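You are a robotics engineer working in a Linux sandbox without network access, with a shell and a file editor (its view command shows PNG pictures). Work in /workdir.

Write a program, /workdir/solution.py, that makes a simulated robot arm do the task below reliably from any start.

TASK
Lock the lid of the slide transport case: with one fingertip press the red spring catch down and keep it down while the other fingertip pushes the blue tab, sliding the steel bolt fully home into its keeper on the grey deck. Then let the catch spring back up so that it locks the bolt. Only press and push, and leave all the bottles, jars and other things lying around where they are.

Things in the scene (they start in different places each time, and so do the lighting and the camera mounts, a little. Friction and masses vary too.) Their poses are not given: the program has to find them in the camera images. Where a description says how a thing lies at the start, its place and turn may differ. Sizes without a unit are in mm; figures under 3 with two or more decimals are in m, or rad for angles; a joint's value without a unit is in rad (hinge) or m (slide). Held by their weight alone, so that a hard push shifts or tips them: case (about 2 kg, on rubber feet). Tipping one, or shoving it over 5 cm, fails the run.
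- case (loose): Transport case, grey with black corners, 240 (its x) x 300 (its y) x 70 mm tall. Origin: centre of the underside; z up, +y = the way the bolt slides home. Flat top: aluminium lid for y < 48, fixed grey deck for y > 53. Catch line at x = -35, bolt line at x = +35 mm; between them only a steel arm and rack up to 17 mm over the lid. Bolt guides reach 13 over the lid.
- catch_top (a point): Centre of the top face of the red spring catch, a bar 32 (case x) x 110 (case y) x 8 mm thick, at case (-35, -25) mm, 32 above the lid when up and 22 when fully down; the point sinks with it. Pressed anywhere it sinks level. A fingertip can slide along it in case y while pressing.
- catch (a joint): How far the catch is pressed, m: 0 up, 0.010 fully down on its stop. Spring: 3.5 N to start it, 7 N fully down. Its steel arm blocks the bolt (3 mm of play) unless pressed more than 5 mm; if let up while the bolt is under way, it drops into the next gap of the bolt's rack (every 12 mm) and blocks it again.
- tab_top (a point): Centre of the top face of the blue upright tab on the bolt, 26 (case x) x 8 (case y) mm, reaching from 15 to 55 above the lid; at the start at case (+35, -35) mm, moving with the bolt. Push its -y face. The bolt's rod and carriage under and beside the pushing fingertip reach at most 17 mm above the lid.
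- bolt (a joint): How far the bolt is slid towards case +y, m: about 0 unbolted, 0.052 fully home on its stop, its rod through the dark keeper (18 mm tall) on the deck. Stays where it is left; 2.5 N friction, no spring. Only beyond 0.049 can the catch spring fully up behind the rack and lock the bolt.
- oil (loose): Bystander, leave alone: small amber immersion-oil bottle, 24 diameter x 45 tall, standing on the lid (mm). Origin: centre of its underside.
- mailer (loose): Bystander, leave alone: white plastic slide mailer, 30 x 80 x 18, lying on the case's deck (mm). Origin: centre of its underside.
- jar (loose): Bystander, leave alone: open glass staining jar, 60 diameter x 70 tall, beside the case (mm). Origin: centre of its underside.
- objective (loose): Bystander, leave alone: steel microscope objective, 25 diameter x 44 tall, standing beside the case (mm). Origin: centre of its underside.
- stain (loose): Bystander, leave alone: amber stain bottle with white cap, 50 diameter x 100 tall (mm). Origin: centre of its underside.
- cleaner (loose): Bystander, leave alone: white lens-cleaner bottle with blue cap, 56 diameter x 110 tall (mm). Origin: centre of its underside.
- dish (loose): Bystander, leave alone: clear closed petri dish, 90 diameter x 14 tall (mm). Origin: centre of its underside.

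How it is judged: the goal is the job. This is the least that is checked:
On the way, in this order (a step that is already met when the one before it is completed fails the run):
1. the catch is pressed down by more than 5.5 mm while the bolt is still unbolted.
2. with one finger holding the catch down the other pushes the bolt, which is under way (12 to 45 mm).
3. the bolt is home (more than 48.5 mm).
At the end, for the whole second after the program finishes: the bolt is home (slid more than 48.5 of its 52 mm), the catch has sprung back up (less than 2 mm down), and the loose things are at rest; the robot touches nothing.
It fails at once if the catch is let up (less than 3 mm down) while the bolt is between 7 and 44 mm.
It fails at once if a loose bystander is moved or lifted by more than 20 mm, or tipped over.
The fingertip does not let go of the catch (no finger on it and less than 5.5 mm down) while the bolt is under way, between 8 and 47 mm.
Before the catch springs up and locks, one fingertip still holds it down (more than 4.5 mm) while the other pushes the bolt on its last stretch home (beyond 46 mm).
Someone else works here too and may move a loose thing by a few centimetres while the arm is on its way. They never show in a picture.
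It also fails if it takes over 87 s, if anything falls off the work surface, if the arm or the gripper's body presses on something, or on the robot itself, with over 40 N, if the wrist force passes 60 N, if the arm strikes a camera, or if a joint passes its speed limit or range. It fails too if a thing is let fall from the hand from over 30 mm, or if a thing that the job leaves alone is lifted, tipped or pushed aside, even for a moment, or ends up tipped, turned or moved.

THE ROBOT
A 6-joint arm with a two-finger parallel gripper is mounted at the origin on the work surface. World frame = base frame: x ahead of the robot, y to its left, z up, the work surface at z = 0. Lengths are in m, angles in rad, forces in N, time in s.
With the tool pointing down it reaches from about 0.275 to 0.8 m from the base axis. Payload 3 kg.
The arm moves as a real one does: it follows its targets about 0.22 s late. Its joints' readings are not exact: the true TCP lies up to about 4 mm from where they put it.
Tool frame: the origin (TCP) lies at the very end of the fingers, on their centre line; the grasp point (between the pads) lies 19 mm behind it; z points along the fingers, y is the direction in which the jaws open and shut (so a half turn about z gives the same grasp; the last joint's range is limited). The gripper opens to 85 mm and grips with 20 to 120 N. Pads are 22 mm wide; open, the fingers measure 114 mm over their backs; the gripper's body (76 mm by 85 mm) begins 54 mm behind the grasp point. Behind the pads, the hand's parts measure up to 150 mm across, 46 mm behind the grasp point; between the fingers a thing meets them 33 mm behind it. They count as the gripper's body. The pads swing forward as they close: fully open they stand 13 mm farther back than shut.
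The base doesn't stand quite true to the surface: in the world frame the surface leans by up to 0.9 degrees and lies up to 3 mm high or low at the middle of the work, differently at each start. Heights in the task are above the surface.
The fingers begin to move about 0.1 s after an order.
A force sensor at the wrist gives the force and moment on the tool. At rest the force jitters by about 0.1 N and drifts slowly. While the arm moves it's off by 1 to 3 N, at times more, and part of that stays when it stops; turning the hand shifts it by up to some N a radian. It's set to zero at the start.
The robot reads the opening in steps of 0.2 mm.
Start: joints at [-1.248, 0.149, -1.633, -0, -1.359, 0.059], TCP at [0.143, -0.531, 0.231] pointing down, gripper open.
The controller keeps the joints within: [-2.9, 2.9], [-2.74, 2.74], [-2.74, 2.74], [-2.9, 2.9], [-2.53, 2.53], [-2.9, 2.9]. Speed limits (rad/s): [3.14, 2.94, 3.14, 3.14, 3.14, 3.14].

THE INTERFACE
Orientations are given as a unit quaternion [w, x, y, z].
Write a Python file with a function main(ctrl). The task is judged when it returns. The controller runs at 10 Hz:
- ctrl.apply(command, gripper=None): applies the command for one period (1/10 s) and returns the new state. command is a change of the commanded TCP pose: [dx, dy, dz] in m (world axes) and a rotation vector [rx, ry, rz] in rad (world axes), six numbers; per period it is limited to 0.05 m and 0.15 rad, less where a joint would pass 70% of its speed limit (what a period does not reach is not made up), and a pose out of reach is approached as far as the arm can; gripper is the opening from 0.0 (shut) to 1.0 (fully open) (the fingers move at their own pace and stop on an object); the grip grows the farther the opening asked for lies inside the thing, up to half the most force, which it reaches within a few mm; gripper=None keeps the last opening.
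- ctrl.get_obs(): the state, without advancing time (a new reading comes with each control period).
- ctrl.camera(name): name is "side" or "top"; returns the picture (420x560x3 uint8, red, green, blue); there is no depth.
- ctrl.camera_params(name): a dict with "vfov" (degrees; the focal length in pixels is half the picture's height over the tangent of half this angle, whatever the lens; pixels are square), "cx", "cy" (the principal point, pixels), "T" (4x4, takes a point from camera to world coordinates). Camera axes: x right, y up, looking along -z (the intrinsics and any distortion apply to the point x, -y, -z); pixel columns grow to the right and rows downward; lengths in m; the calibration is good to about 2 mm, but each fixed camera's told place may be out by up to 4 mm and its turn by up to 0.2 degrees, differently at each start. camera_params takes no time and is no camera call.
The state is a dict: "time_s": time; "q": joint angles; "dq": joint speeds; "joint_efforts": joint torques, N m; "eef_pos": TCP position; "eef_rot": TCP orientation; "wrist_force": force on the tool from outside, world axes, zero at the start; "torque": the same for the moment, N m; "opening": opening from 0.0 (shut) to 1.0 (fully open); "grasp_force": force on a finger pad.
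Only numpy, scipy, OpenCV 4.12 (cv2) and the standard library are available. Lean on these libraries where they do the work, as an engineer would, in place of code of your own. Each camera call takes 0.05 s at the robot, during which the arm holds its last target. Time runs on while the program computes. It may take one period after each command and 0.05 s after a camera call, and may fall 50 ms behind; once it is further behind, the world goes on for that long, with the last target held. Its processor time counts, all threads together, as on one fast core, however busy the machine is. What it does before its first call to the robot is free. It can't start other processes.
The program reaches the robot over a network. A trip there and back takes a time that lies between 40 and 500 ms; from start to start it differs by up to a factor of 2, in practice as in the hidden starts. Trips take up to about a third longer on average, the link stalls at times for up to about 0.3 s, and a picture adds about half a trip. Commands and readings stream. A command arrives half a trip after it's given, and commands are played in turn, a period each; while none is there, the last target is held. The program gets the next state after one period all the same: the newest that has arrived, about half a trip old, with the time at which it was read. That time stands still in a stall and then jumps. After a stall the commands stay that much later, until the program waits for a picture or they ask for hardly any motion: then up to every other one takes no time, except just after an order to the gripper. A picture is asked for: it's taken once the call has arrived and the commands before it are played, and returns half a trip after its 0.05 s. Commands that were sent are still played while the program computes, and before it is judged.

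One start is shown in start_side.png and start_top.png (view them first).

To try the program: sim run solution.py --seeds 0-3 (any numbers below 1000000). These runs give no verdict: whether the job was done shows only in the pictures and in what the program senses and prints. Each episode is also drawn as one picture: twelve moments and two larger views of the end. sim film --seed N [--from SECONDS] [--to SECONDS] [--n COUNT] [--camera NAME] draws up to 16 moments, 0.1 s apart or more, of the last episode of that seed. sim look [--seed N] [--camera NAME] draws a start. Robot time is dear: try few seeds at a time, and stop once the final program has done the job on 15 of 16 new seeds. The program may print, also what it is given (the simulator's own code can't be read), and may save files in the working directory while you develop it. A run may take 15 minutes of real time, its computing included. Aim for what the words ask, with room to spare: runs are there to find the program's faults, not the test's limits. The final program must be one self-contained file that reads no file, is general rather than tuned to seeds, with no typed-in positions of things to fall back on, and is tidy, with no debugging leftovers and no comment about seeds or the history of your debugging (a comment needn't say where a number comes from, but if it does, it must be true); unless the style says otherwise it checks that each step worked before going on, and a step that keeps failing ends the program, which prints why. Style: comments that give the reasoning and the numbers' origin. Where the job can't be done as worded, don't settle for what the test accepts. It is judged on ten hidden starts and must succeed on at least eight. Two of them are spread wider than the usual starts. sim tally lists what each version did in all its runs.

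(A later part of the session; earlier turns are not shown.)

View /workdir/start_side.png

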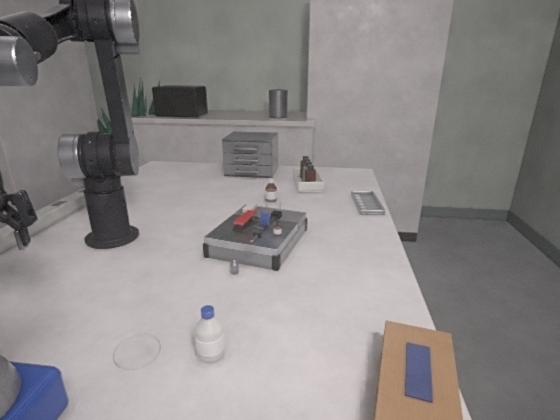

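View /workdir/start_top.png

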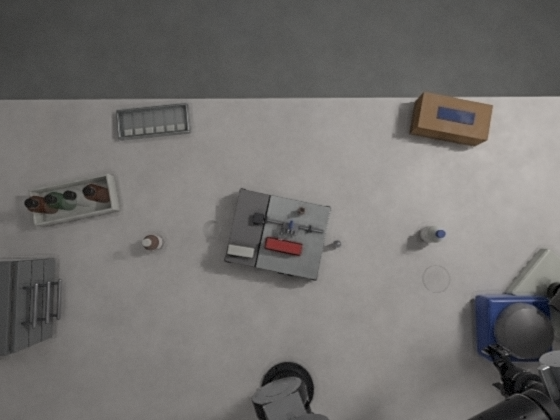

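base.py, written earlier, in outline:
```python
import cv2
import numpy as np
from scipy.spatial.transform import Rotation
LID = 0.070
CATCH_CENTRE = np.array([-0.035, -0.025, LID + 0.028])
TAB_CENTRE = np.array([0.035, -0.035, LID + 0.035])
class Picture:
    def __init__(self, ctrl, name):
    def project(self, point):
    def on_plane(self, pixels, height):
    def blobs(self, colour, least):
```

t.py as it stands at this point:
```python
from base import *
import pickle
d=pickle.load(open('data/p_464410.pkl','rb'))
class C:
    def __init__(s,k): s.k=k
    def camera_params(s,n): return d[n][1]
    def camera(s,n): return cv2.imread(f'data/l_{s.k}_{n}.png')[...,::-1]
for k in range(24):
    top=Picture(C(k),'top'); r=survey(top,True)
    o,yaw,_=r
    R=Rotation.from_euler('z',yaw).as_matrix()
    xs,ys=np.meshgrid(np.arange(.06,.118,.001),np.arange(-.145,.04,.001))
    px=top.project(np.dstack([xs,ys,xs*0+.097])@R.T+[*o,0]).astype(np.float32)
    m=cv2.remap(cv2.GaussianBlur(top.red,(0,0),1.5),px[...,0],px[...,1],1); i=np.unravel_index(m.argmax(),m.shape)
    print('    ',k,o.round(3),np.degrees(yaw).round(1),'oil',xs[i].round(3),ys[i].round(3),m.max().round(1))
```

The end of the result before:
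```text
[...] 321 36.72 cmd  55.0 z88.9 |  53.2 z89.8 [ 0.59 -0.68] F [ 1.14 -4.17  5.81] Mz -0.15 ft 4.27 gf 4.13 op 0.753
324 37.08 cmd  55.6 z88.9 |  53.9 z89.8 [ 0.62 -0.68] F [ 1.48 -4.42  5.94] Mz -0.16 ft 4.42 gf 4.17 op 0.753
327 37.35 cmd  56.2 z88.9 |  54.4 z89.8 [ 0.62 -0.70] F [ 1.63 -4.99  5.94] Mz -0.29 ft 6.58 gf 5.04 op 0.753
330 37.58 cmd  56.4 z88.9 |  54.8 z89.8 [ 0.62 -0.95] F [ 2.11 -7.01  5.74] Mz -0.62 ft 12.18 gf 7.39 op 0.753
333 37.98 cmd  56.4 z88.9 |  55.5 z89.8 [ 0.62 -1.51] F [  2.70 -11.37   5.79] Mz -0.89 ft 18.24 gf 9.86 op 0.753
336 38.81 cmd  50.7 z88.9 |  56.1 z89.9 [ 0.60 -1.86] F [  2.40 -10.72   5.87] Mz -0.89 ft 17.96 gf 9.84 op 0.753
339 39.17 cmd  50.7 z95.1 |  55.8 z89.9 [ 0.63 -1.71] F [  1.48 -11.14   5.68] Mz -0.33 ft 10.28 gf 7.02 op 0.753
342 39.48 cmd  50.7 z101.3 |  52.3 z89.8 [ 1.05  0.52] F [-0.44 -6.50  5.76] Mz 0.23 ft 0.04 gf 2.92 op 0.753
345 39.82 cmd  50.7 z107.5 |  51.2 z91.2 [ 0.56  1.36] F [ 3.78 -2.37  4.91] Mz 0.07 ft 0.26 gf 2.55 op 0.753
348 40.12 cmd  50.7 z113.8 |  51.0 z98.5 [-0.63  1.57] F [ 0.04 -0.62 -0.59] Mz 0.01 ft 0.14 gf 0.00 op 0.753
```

```bash
cd /workdir; python3 - <<'E'
import pickle,numpy as np,cv2
log,pics,par=pickle.load(open('data/log_464410.pkl','rb'))
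T=[cv2.resize(p[2][140:270,230:370,::-1],None,fx=3.4,fy=3.4,interpolation=2) for p in pics if p[0]=='top']
S=[cv2.resize(p[2][160:290,215:355,::-1],None,fx=3.4,fy=3.4,interpolation=2) for p in pics if p[0]=='side'][2:]
cv2.imwrite('z.png',np.vstack([np.hstack(T),np.hstack(S)]))
g=lambda p:cv2.cvtColor(p[2],cv2.COLOR_RGB2GRAY).astype(np.float32)
for name,sl in (('top',np.s_[185:215,240:280]),('side',np.s_[245:285,240:340])):
  P=[p for p in pics if p[0]==name]
  for p in P[1:]:
    try: print(name,p[1],cv2.findTransformECC(g(P[0])[sl],g(p)[sl],np.eye(2,3,dtype=np.float32),cv2.MOTION_TRANSLATION)[1][:,2])
    except Exception as e: print('x')
E
```

View /workdir/z.png

```text
top 36 [-0.00662352 -0.04322239]
top 66 [-0.36986786 -0.02974378]
top 379 [-0.4950586   0.00996437]
side 36 [-0.01979479  0.00129515]
side 66 [-0.01367505  0.02241916]
side 159 [-0.01401979  0.01835422]
side 334 [ 0.08977445 -0.06228776]
side 379 [ 0.10042084 -0.04359366]
```

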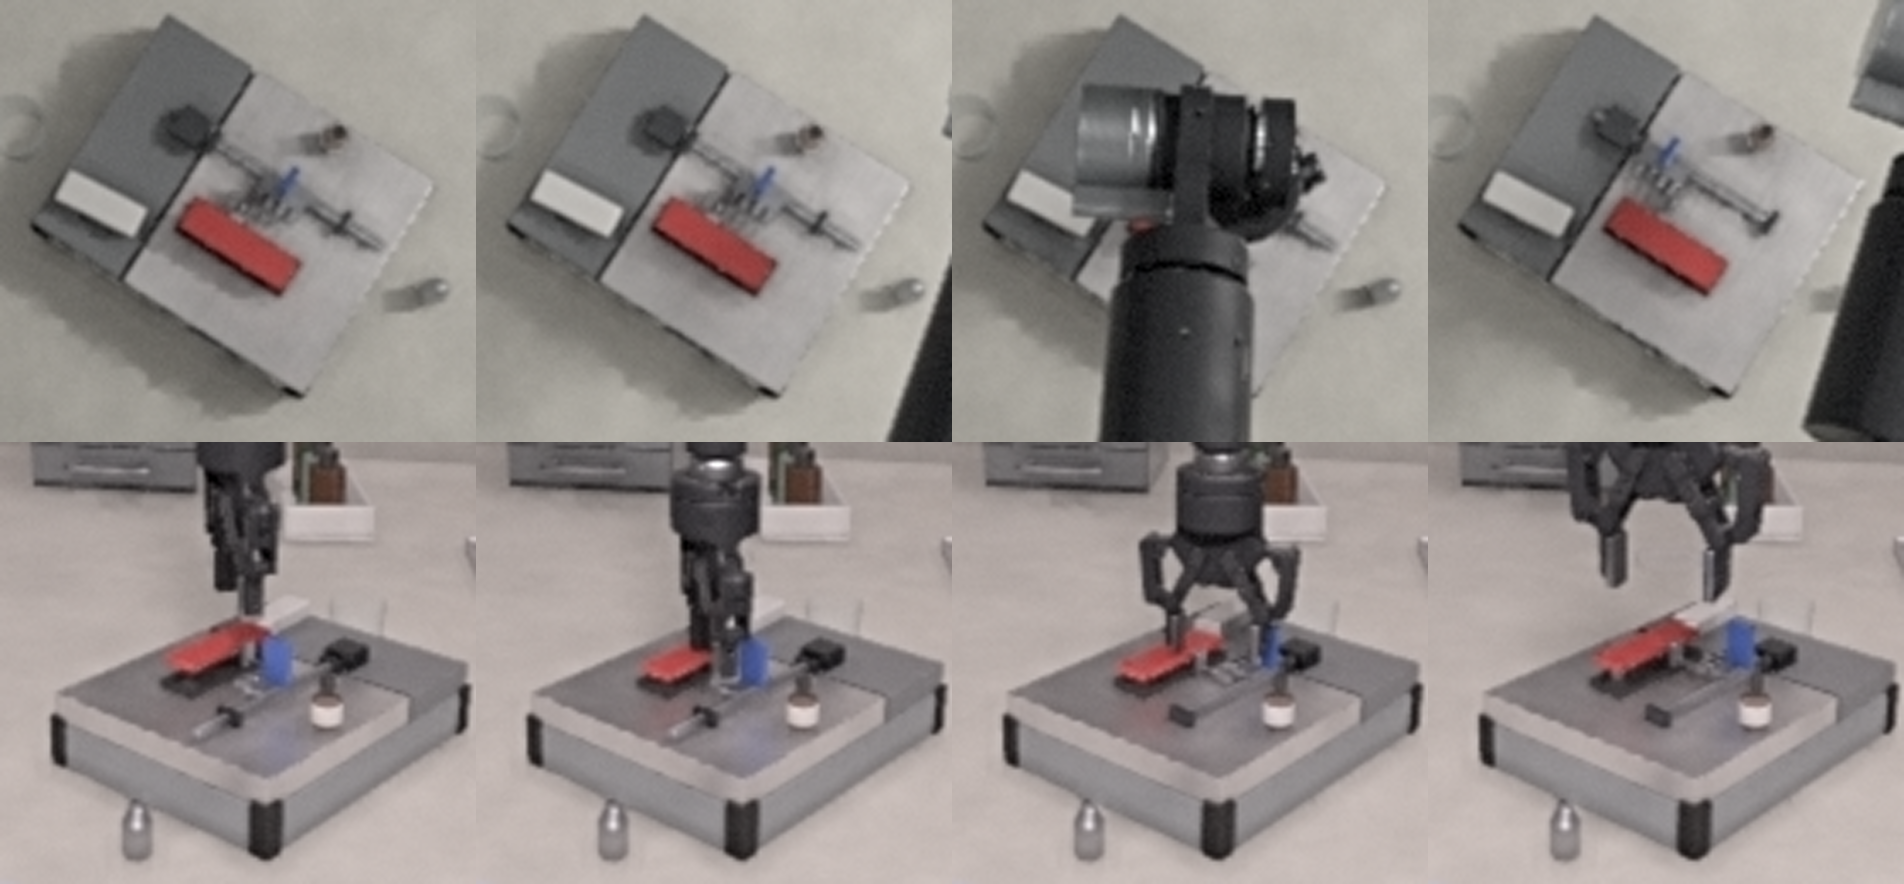

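```bash
cd /workdir; python3 - <<'E'
import pickle,numpy as np,cv2
from base import *
log,pics,par=pickle.load(open('data/log_464410.pkl','rb'))
class C:
    def __init__(s,k): s.k=k
    def camera_params(s,n): return par[n]
    def camera(s,n): return s.k
out=[]
for n,i,im in pics:
    p=Picture(C(im),n)
    print(n,i,[(np.average(px,axis=0,weights=w).round(2),w.sum().round()) for px,w in p.blobs(p.red,.2) if len(w)>100],[(np.average(px,axis=0,weights=w).round(2),w.sum().round()) for px,w in p.blobs(p.blue,.08) if abs(px.mean(0)-[300,200]).max()<30])
    if n=='top' and i!=66:
        print(survey(p,True)); sl=np.s_[180:235,270:330]
        out.append(np.vstack([im[sl][...,::-1],np.dstack([p.blue[sl]*4,0*p.red[sl],p.red[sl]*2]).clip(0,255).astype(np.uint8)]))
cv2.imwrite('z.png',cv2.resize(np.hstack(out),None,fx=9,fy=9,interpolation=0))
E
```

View /workdir/z.png

```text
top 0 [(array([440.85, 132.66]), np.float32(618.0)), (array([434.38, 114.16]), np.float32(574.0)), (array([481.63, 124.32]), np.float32(244.0)), (array([299.95, 211.47]), np.float32(371.0))] [(array([314.58, 193.36]), np.float32(63.0))]
[ 33.1 107.5] 70.7 2.2 6
(array([ 0.62492348, -0.04448118]), np.float64(-0.5791497883339439), np.float64(0.0021755349056690274))
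side 0 [(array([277.67, 219.98]), np.float32(192.0))] [(array([296.28, 224.29]), np.float32(119.0))]
top 36 [(array([440.75, 132.85]), np.float32(606.0)), (array([434.  , 114.08]), np.float32(515.0)), (array([482.08, 124.84]), np.float32(165.0)), (array([299.56, 211.22]), np.float32(369.0))] [(array([314.6 , 193.32]), np.float32(70.0))]
[ 33.  106.8] 70.9 0.7 3
(array([ 0.62570693, -0.04325949]), np.float64(-0.5785128484331591), np.float64(0.0007178129685543079))
side 36 [(array([277.99, 219.8 ]), np.float32(194.0)), (array([393.07, 415.24]), np.float32(301.0))] [(array([296.25, 224.32]), np.float32(118.0))]
top 66 [(array([440.89, 132.65]), np.float32(568.0)), (array([432.28, 113.78]), np.float32(343.0))] []
side 66 [(array([276.98, 220.25]), np.float32(183.0)), (array([394.21, 364.16]), np.float32(547.0)), (array([446.1 , 394.43]), np.float32(1118.0)), (array([388.82, 400.52]), np.float32(131.0)), (array([392.99, 415.32]), np.float32(288.0))] [(array([296.24, 224.28]), np.float32(121.0))]
side 159 [(array([273.35, 224.72]), np.float32(123.0)), (array([393.95, 364.01]), np.float32(573.0)), (array([445.  , 394.26]), np.float32(1207.0)), (array([392.39, 402.41]), np.float32(155.0)), (array([392.74, 415.34]), np.float32(288.0))] [(array([296.44, 224.51]), np.float32(120.0))]
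side 334 [(array([277.97, 222.95]), np.float32(201.0)), (array([393.8 , 367.29]), np.float32(626.0)), (array([445.84, 393.83]), np.float32(1082.0)), (array([390.12, 402.6 ]), np.float32(124.0)), (array([392.95, 415.31]), np.float32(286.0))] [(array([308.62, 221.17]), np.float32(81.0))]
top 379 [(array([440.64, 132.71]), np.float32(607.0)), (array([433.91, 114.05]), np.float32(513.0)), (array([481.99, 124.85]), np.float32(164.0)), (array([300.3 , 211.81]), np.float32(360.0))] [(array([300.71, 184.35]), np.float32(67.0))]
[ 32.5 106.4] 71.7 54.3 4
(array([ 0.62386459, -0.04542407]), np.float64(-0.5761944423375401), np.float64(0.05431440183314677))
side 379 [(array([277.63, 219.93]), np.float32(195.0)), (array([392.97, 415.27]), np.float32(298.0))] [(array([306.47, 219.22]), np.float32(114.0))]
```

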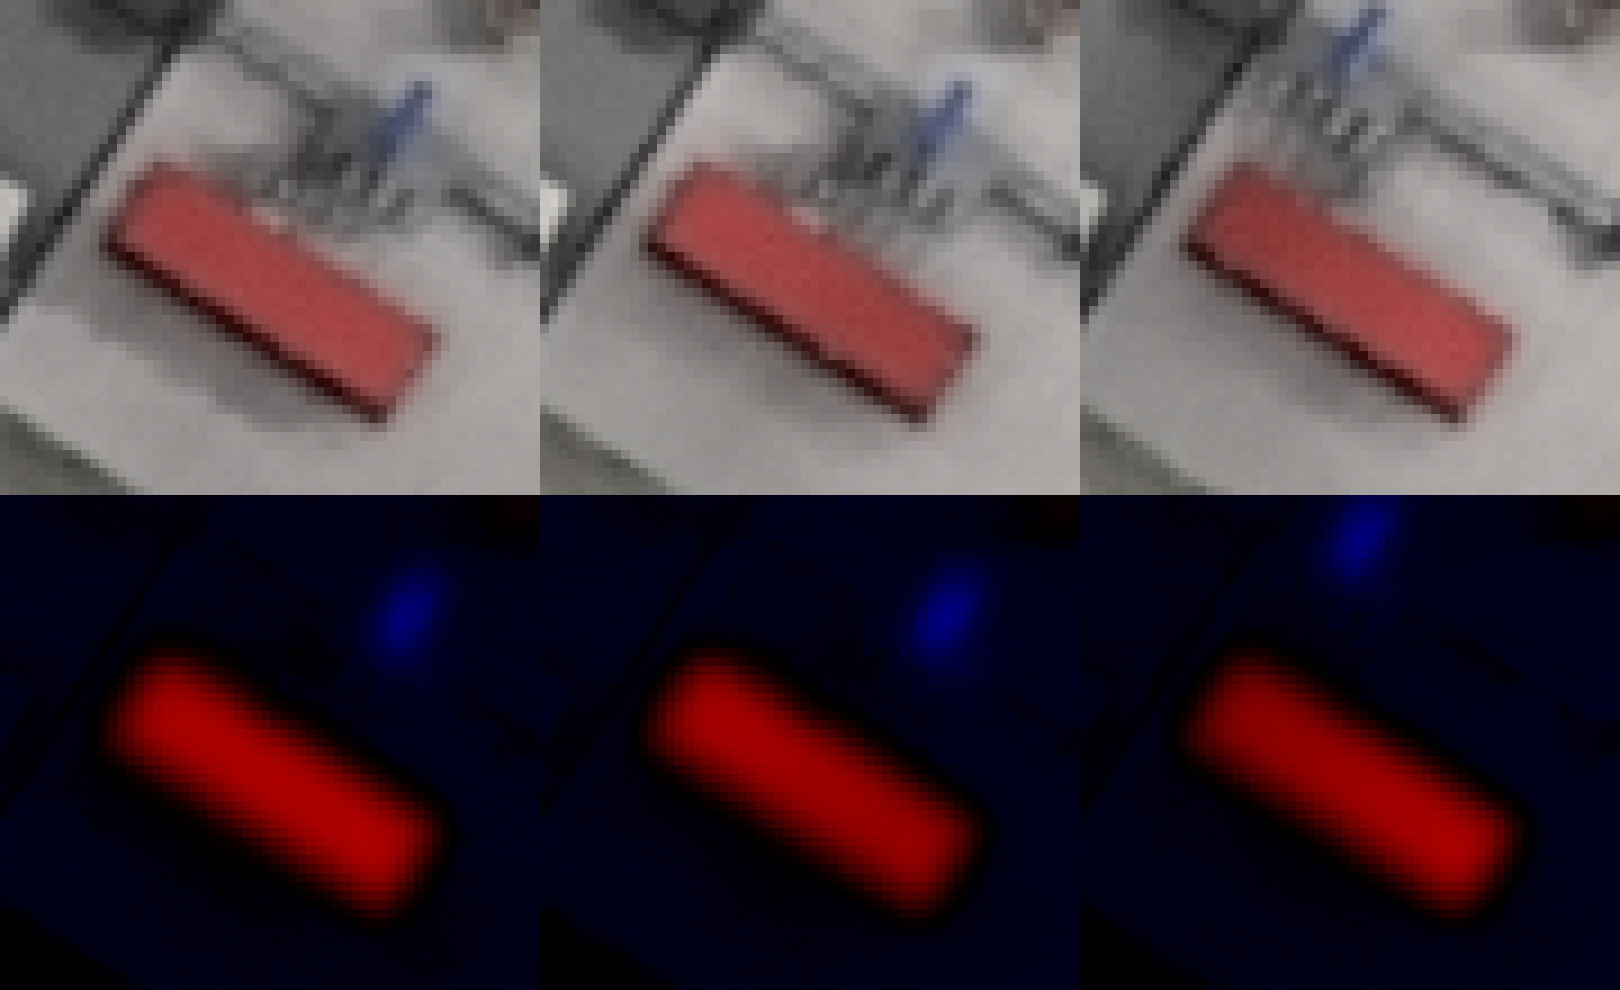

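```bash
cd /workdir; cat > solution.py <<'E'
"""Lock the slide transport case: hold the red catch down and push the bolt home.

One fingertip is planted on the catch and the hand turns about it like a pair of
compasses, so that the other fingertip sweeps the blue tab along.  Sliding the whole hand
would drag the rubber fingertip over the catch (measured friction about 1.1), which bends
the arm down and pulls the case along (its feet hold only about 0.44).

The top camera gives the case's place and turn, touch gives the heights and the bolt's
stop, and the side camera tells whether the case was moved while the arm hid it from above.
Units are m, rad, N and s.
"""
from collections import deque
from dataclasses import dataclass

import cv2
import numpy as np
from scipy.spatial.transform import Rotation

# The case in its own frame, from the task description.
CASE_HALF = np.array([0.120, 0.150])
LID_Z = 0.070
CATCH_XY = np.array([-0.035, -0.025])
CATCH_SIZE = np.array([0.032, 0.110])
CATCH_TOP_Z = LID_Z + 0.032
CATCH_MID_Z = CATCH_TOP_Z - 0.004
TAB_XY = np.array([0.035, -0.035])
TAB_HALF_THICKNESS = 0.004
TAB_TOP_Z = LID_Z + 0.055
TAB_MID_Z = LID_Z + 0.035
BOLT_TRAVEL = 0.052

# The hand.  This opening keeps the pushing pad within 4 mm of the bolt line, 70 mm from
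# the pivot, all through the sweep, and the finger's back well inside the oil bottle.
OPENING = 0.066
FULL_OPENING = 0.085
PAD_HALF_WIDTH = 0.011
PAD_THICKNESS = 0.007       # estimate; 2 mm of error only makes the pivot creep as much
TIP_RADIUS = (OPENING + PAD_THICKNESS) / 2      # tool axis to the middle of a fingertip
TIP_SETBACK = 0.005         # fingertips behind the TCP at this opening (13 mm fully open)

# Camera, arm and bench errors add up to about 10 mm at worst, in place and in height.
CLEARANCE = 0.014
TRAVEL_Z = 0.23             # twice the height of the tallest bottle
HOVER_Z = TAB_TOP_Z - TIP_SETBACK + CLEARANCE
PRESS_DEPTH = 0.0085        # the bolt is free beyond 5 mm; the catch's stop is at 10 mm
LEAST_DEPTH = 0.007
TOUCH_FORCE = 0.5           # pad reading: 0 when free, 1.5 as the catch starts to sink

PERIOD = 0.1
ATTEMPTS = 4
LAST_START = 42.0           # an attempt takes up to about 45 s of the 87 s allowed


class StepFailed(Exception):
    """A step did not have the effect it should."""


def direction(angle):
    return np.array([np.cos(angle), np.sin(angle)])


def wrap(angle, period=2 * np.pi):
    return (angle + period / 2) % period - period / 2


@dataclass
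class Case:
    """The case as seen: the catch's centre (world x, y), the turn and the bolt's slide."""
    catch: np.ndarray
    yaw: float
    bolt: float = 0.0

    def to_world(self, xy, z):
        """World points (n x 3) for points given in the case's x and y, at height z."""
        axes = np.array([direction(self.yaw), direction(self.yaw + np.pi / 2)])
        flat = self.catch + (np.atleast_2d(xy) - CATCH_XY) @ axes
        return np.c_[flat, np.full(len(flat), z)]

    def hand_pose(self, swing, z):
        """TCP position and tool yaw with one fingertip over the catch's centre and the
        line to the other fingertip turned by `swing` from the case's x axis."""
        # Of the two equal grasps take the one nearer the middle of the last joint's
        # range, which is where the tool's x axis points away from the base.
        bearing = np.arctan2(self.catch[1], self.catch[0])
        tool_yaw = bearing + wrap(self.yaw + np.pi / 2 - bearing, np.pi) + swing
        return np.r_[self.catch + TIP_RADIUS * direction(self.yaw + swing), z], tool_yaw


def swing_for(bolt):
    """The swing at which the pushing pad's leading corner meets the tab at this slide."""
    reach = TAB_XY[1] - TAB_HALF_THICKNESS + bolt - CATCH_XY[1]
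    # The pad's inner corner leads while the swing is negative, its outer corner after.
    radius = 2 * TIP_RADIUS + np.sign(reach - PAD_HALF_WIDTH) * PAD_THICKNESS / 2
    return (np.arcsin(reach / np.hypot(radius, PAD_HALF_WIDTH))
            - np.arctan2(PAD_HALF_WIDTH, radius))


# ---------------------------------------------------------------------------- vision

class Picture:
    """One camera picture with its pinhole geometry."""

    def __init__(self, ctrl, name):
        self.rgb = ctrl.camera(name).astype(np.float32)
        params = ctrl.camera_params(name)
        transform = np.asarray(params["T"], float)
        self.axes, self.place = transform[:3, :3], transform[:3, 3]
        self.centre = np.array([params["cx"], params["cy"]])
        self.focal = len(self.rgb) / 2 / np.tan(np.radians(params["vfov"]) / 2)

    def project(self, points):
        local = (points - self.place) @ self.axes
        return self.centre + self.focal * local[:, :2] * [1, -1] / -local[:, 2:]

    def on_plane(self, pixels, z):
        """World x, y at which the pixels' rays cross height z."""
        u = (pixels - self.centre) / self.focal
        rays = np.c_[u[:, 0], -u[:, 1], -np.ones(len(u))] @ self.axes.T
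        return (self.place + rays * (z - self.place[2]) / rays[:, 2:])[:, :2]

    def colour(self, channel):
        """How far one channel exceeds the other two, and the brightness.  Most of the
        view is grey, so its median takes out the light's tint and strength."""
        image = self.rgb * (128 / np.median(self.rgb[::4, ::4], axis=(0, 1)))
        others = np.maximum(image[..., channel - 1], image[..., channel - 2])
        return (image[..., channel] - others).astype(np.float32), image.mean(axis=2)


def red_bars(top):
    """Yield the centre and the short axis's angle of each red patch of the catch's size."""
    red, brightness = top.colour(0)
    # The catch's red is 0.6 to 0.8 of its brightness (+20 quiets the noise in dark parts).
    mask = (red > 0.25 * (brightness + 20)).astype(np.uint8)
    # Edges lie at half the *local* peak, so a shadow on one end doesn't pull the centre.
    peak = np.maximum(cv2.dilate(red, np.ones((7, 7), np.uint8)), 1)
    cover = np.clip((red / peak - 0.3) / 0.4, 1e-6, 1)
    count, labels, stats, _ = cv2.connectedComponentsWithStats(mask)
    for label in range(1, count):
        if stats[label, cv2.CC_STAT_AREA] < 100:        # the catch covers about 370 px
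            continue
        rows, cols = np.nonzero(labels == label)
        points, weights = top.on_plane(np.c_[cols, rows], CATCH_MID_Z), cover[rows, cols]
        variances, axes = np.linalg.eigh(np.cov(points.T, aweights=weights))
        size = np.sqrt(12 * np.abs(variances))          # a side L has variance L^2 / 12
        if np.all(np.abs(size - CATCH_SIZE) < 0.012):
            yield np.average(points, axis=0, weights=weights), np.arctan2(axes[1, 0], axes[0, 0])


def tab_slide(top, blue, case):
    """The bolt's slide from the blue patch on the case's bolt line; None if there is none."""
    across, along = np.meshgrid(np.arange(-0.025, 0.025, 0.001),
                                np.arange(-0.020, BOLT_TRAVEL + 0.020, 0.001))
    offsets = np.c_[across.ravel(), along.ravel()]
    pixels = top.project(case.to_world(TAB_XY + offsets, TAB_MID_Z)).astype(np.float32)
    strip = cv2.remap(blue, pixels[None], None, cv2.INTER_LINEAR)[0]
    strip -= np.median(strip)
    if strip.max() < 10:                                # the tab stands out by 20 or more
        return None
    off_line, slide = np.average(offsets, axis=0, weights=np.maximum(strip - strip.max() / 2, 0))
    return slide if abs(off_line) < 0.008 else None


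def find_case(top):
    """The catch gives place and turn but for a half turn; the tab's side settles that."""
    blue, _ = top.colour(2)
    for centre, angle in red_bars(top):
        for yaw in (angle, angle + np.pi):
            slide = tab_slide(top, blue, Case(centre, yaw))
            if slide is not None:
                return Case(centre, wrap(yaw), slide)
    raise StepFailed("the top camera shows no red catch with a blue tab beside it")


def check_case_unmoved(case, before, now):
    """Compare the case's near walls, which the hand never hides, in two side pictures."""
    corners = CASE_HALF * [[1, 1], [1, -1], [-1, -1], [-1, 1]]
    lid, base = (before.project(case.to_world(corners, z)).round().astype(np.int32)
                 for z in (LID_Z, 0.0))
    walls = np.zeros(before.rgb.shape[:2], np.uint8)
    cv2.fillConvexPoly(walls, cv2.convexHull(np.r_[lid, base]), 1)
    cv2.fillConvexPoly(walls, lid, 0)
    walls = cv2.dilate(walls, np.ones((7, 7), np.uint8))        # take in their outline
    x, y, w, h = cv2.boundingRect(walls)

    def edges(picture):
        """Band-pass: drops pixel noise and the arm's soft shadow."""
        grey = picture.rgb.mean(axis=2)
        return cv2.GaussianBlur(grey, (0, 0), 1) - cv2.GaussianBlur(grey, (0, 0), 3)

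    search = 20                                                 # px, about 60 mm sideways
    scene = np.pad(edges(now), search)[y:y + h + 2 * search, x:x + w + 2 * search]
    box = np.s_[y:y + h, x:x + w]
    scores = cv2.matchTemplate(scene, edges(before)[box], cv2.TM_CCORR_NORMED, mask=walls[box])
    # Half a pixel is 1.5 mm sideways or 4 mm in depth; a turn spoils the match instead.
    _, best, _, where = cv2.minMaxLoc(np.nan_to_num(scores))
    if where != (search, search) or best < 0.8:
        raise StepFailed("the case has been moved")


# ---------------------------------------------------------------------------- motion

class Arm:
    """Keeps the commanded pose, since the controller takes only changes of it."""

    def __init__(self, ctrl):
        self.ctrl = ctrl
        self.state = ctrl.get_obs()
        self.target = self.position.copy()
        self.target_rotation = self.rotation

    @property
    def position(self):
        return np.asarray(self.state["eef_pos"], float)

    @property
    def rotation(self):
        return Rotation.from_quat(np.roll(self.state["eef_rot"], -1))

    @property
    def target_yaw(self):
        x_axis = self.target_rotation.apply([1, 0, 0])
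        return np.arctan2(x_axis[1], x_axis[0])

    @property
    def turn_lag(self):
        """How far the hand's yaw is behind its target."""
        return (self.target_rotation * self.rotation.inv()).as_rotvec()[2]

    @property
    def touching(self):
        # The pad force, unlike the wrist force, neither drifts nor reacts to motion.
        return self.state["grasp_force"] > TOUCH_FORCE

    def move(self, position, yaw, speed=0.2, turn_speed=0.6):
        """Command a straight move, pointing down.  The speeds are far below the
        controller's limits, so no part of a command is dropped."""
        rotation = Rotation.from_euler("xz", [np.pi, yaw])
        shift = position - self.target
        turn = (rotation * self.target_rotation.inv()).as_rotvec()
        duration = max(np.linalg.norm(shift) / speed, np.linalg.norm(turn) / turn_speed)
        steps = max(1, int(np.ceil(duration / PERIOD)))
        for _ in range(steps):
            self.state = self.ctrl.apply(np.r_[shift, turn] / steps, OPENING / FULL_OPENING)
        self.target, self.target_rotation = np.array(position), rotation

    def move_z(self, z, speed=0.1):
        self.move(np.r_[self.target[:2], z], self.target_yaw, speed)

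    def hold(self):
        self.state = self.ctrl.apply(np.zeros(6))

    def settle(self, tolerance=0.004):
        """Wait for four fresh readings in a row that are at rest near the target."""
        recent = deque(maxlen=4)
        for _ in range(50):
            last_time = self.state["time_s"]
            self.hold()
            if self.state["time_s"] > last_time:
                recent.append(self.position)
            if (len(recent) == recent.maxlen and np.ptp(recent, axis=0).max() < 0.0003
                    and np.linalg.norm(self.position - self.target) < tolerance
                    and abs(self.turn_lag) < 0.02):
                return
        raise StepFailed("the arm did not come to rest at its target")


def hover(arm, case, swing):
    """Bring the fingertips to just above the tab's height, the pushing one behind the tab."""
    arm.move(*case.hand_pose(swing, TRAVEL_Z))
    arm.move_z(HOVER_Z)
    arm.settle()
    if abs(arm.state["opening"] * FULL_OPENING - OPENING) > 0.003:
        raise StepFailed("the fingers did not take their opening")


def press_catch(arm):
    """Feel for the catch and press it down.  Returns the TCP height of first touch."""
    expected = CATCH_TOP_Z - TIP_SETBACK
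    while not arm.touching:
        if arm.target[2] < expected - CLEARANCE - 0.005:
            raise StepFailed("the fingertip did not meet the catch")
        # Readings trail commands by up to a second: never be more than 5 mm ahead of them,
        # which is within the catch's stroke and about 35 N on anything rigid.
        arm.move_z(max(arm.target[2] - 0.0005, arm.position[2] - 0.005))
    touch_z = arm.position[2]
    if touch_z > expected + CLEARANCE:
        raise StepFailed("a finger landed on something higher than the catch")

    # Joint friction leaves the hand about 0.6 mm short of a target it sinks towards.
    arm.move_z(touch_z - PRESS_DEPTH - 0.0006, speed=0.005)
    arm.settle()
    if not arm.touching or touch_z - arm.position[2] < LEAST_DEPTH - 0.001:
        raise StepFailed("the catch did not go down")
    return touch_z


def tab_force(arm, free_state, heading):
    """The push on the tab: the wrist's moment about the planted fingertip, in which that
    fingertip's own friction force drops out, over the distance between the fingertips."""
    force = np.subtract(arm.state["wrist_force"], free_state["wrist_force"])
    moment = arm.state["torque"][2] - free_state["torque"][2]
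    return -(moment + TIP_RADIUS * force[:2] @ direction(heading + np.pi / 2)) / (2 * TIP_RADIUS)


def push_bolt(arm, case, swing, touch_z, free_state):
    """Turn about the planted fingertip until the bolt is felt on its stop; return the swing.

    The height target is never raised.  After a descent, every joint that reverses lags
    on the low side (up to 4 mm, measured) and may catch up at any moment; the catch's
    stop takes that dip harmlessly, whereas correcting for it would later lift the finger.
    """
    earliest, slow_from, latest = (swing_for(BOLT_TRAVEL + offset)
                                   for offset in (-CLEARANCE, -0.007, CLEARANCE))
    z = arm.target[2]
    sliding = deque([0.0], maxlen=20)
    on_stop = 0
    for _ in range(400):
        reached = swing - arm.turn_lag
        push = tab_force(arm, free_state, case.yaw + reached)
        if not arm.touching:
            raise StepFailed("the fingertip lost the catch")
        if reached < earliest and push > 15:
            raise StepFailed("the bolt is blocked short of home")
        if reached > latest:
            raise StepFailed("the bolt's stop was not felt")

        # Sliding takes 3 to 5 N and varies slowly; on the stop it rises by 7 N a degree.
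        if reached > earliest and push > np.median(sliding) + 4:
            on_stop += 1
            if on_stop >= 6:
                return swing
        else:
            on_stop = 0
            sliding.append(push)
            # Slow down for the stop, and wait for the readings if they fall behind.
            rate, lead = np.radians((4.0, 5.0) if swing < slow_from else (1.2, 2.0))
            if touch_z - arm.position[2] < LEAST_DEPTH:
                z = max(z - 0.0001, touch_z - 0.012)
            elif arm.turn_lag < lead:
                swing += rate * PERIOD
        arm.move(*case.hand_pose(swing, z))
    raise StepFailed("the sweep made no headway")


def release_catch(arm, case, swing, touch_z):
    """Take the load off the tab, then rise and feel the catch follow all the way up."""
    arm.move(*case.hand_pose(swing - np.radians(4), arm.target[2]), turn_speed=0.1)
    while arm.touching and arm.target[2] < HOVER_Z:
        arm.move_z(arm.target[2] + 0.0008)
    # Resting on the rack, the catch would stay 5 mm down and leave the fingertip early.
    if arm.position[2] < touch_z - 0.003:
        raise StepFailed("the catch did not spring back up")


def stand_clear(arm, case, top):
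    """Rise, then go where neither camera's view of the case is blocked."""
    arm.move_z(TRAVEL_Z)
    # 0.4 rad to the right puts the wrist over 0.2 m from the top camera's sight line;
    # at a height of 0.28 m the side camera sees the case under the fingers.
    bearing = min(np.arctan2(y, x) for x, y in (case.catch, top.place[:2])) - 0.4
    arm.move(np.r_[0.55 * direction(bearing), 0.28], arm.target_yaw)
    arm.settle(tolerance=0.01)


def lock(ctrl, arm, case, side):
    """One go at the job, from a case just located and a side picture of it."""
    swing = swing_for(case.bolt - CLEARANCE)
    hover(arm, case, swing)
    check_case_unmoved(case, side, Picture(ctrl, "side"))
    free_state = arm.state
    touch_z = press_catch(arm)
    # The last moment at which letting go does no harm.
    check_case_unmoved(case, side, Picture(ctrl, "side"))
    swing = push_bolt(arm, case, swing, touch_z, free_state)
    release_catch(arm, case, swing, touch_z)


def main(ctrl):
    arm = Arm(ctrl)
    for _ in range(ATTEMPTS):
        if arm.state["time_s"] > LAST_START:
            break
        try:
            side, top = Picture(ctrl, "side"), Picture(ctrl, "top")
            case = find_case(top)
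            try:
                lock(ctrl, arm, case, side)
            finally:
                stand_clear(arm, case, top)
            # The rack's last gap is 12 mm short of home; the picture is good to 3 mm.
            bolt = find_case(Picture(ctrl, "top")).bolt
            if bolt < BOLT_TRAVEL - 0.006:
                raise StepFailed(f"the bolt is only {bolt * 1000:.0f} mm in")
            print(f"Locked: the bolt is seen {bolt * 1000:.0f} mm in and the catch came back up.")
            return
        except StepFailed as failure:
            print(f"At {arm.state['time_s']:.0f} s: {failure}.")
    print("Giving up: no attempts or time left, and the lid is not known to be locked.")
E
cat > t.py <<'E'
from solution import *
import pickle,time
log,pics,par=pickle.load(open('data/log_464410.pkl','rb'))
class C:
    def __init__(s,k): s.k=k
    def camera_params(s,n): return par[n]
    def camera(s,n): return s.k
t=time.process_time()
for k in range(24):
    top=Picture(C(cv2.imread(f'data/l_{k}_top.png')[...,::-1]),'top'); c=find_case(top); b=top.colour(2)[0]
    u,v=top.project(c.to_world(TAB_XY,TAB_MID_Z))[0].astype(int)
    print(k,c.catch.round(4),np.degrees(c.yaw).round(1),round(c.bolt*1e3,1),(b[v-3:v+4,u-3:u+4].max()-np.median(b[v-10:v+10,u-10:u+10])).round())
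print(time.process_time()-t)
for n,i,im in pics:
    if n=='top' and i!=66: print(find_case(Picture(C(im),n)))
c=find_case(Picture(C(pics[0][2]),'top'))
mm=cv2.minMaxLoc
cv2.minMaxLoc=lambda s:(print(mm(s)[1::2]),mm(s))[1]
for n,i,im in pics:
    if n=='side': check_case_unmoved(c,Picture(C(pics[1][2]),n),Picture(C(im),n))
print(np.degrees([swing_for(b) for b in (-.014,0,.038,.045,.052,.066)]))
E
python3 t.py
```

```text
0 [ 0.582  -0.0458] -33.2 2.0 23.0
1 [0.6145 0.0773] 44.2 0.1 23.0
2 [ 0.5733 -0.0206] -23.2 -0.4 24.0
3 [ 0.5477 -0.055 ] -4.7 -2.3 22.0
4 [ 0.5761 -0.0909] -8.3 0.7 21.0
5 [ 0.5389 -0.0141] -25.8 1.6 25.0
6 [ 0.5182 -0.0569] 15.3 -0.5 19.0
7 [ 0.5725 -0.0161] -29.3 2.4 29.0
8 [ 0.4608 -0.0065] -2.8 -1.5 23.0
9 [ 0.622  -0.1366] -11.0 -1.0 26.0
10 [ 0.5215 -0.1323] -45.8 -1.3 26.0
11 [ 0.5596 -0.0327] -42.2 2.4 32.0
12 [0.5112 0.0707] -27.7 2.2 28.0
13 [0.5729 0.074 ] -31.7 2.7 23.0
14 [0.6506 0.0331] 19.1 -0.8 25.0
15 [0.4853 0.0184] -42.2 1.1 24.0
16 [ 0.596  -0.1468] 7.4 -1.6 31.0
17 [ 0.5041 -0.0859] 2.4 -2.0 20.0
18 [ 0.6128 -0.0262] -21.9 1.7 27.0
19 [0.5781 0.0856] -15.5 3.2 21.0
20 [0.5489 0.0101] 15.1 -1.3 26.0
21 [0.5354 0.0353] -24.4 0.8 19.0
22 [ 0.5775 -0.0398] 27.4 -1.4 25.0
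23 [0.6333 0.0163] -34.4 1.8 26.0
0.731050418
Case(catch=array([ 0.58200539, -0.04584017]), yaw=np.float64(-0.5792660547271424), bolt=np.float64(0.0021199589595963515))
Case(catch=array([ 0.582077  , -0.04564556]), yaw=np.float64(-0.5796244390491836), bolt=np.float64(0.0020801510948130998))
Case(catch=array([ 0.58184125, -0.0455078 ]), yaw=np.float64(-0.5741142214217358), bolt=np.float64(0.05215166474595357))
(1.0, (20, 20))
(0.9993264079093933, (20, 20))
(0.9991444945335388, (20, 20))
(0.9989141821861267, (20, 20))
(0.9915826916694641, (20, 20))
(0.9930275082588196, (20, 20))
[-32.44228098 -20.47007118   9.90875118  15.46465275  21.2682203
  34.10245827]
```

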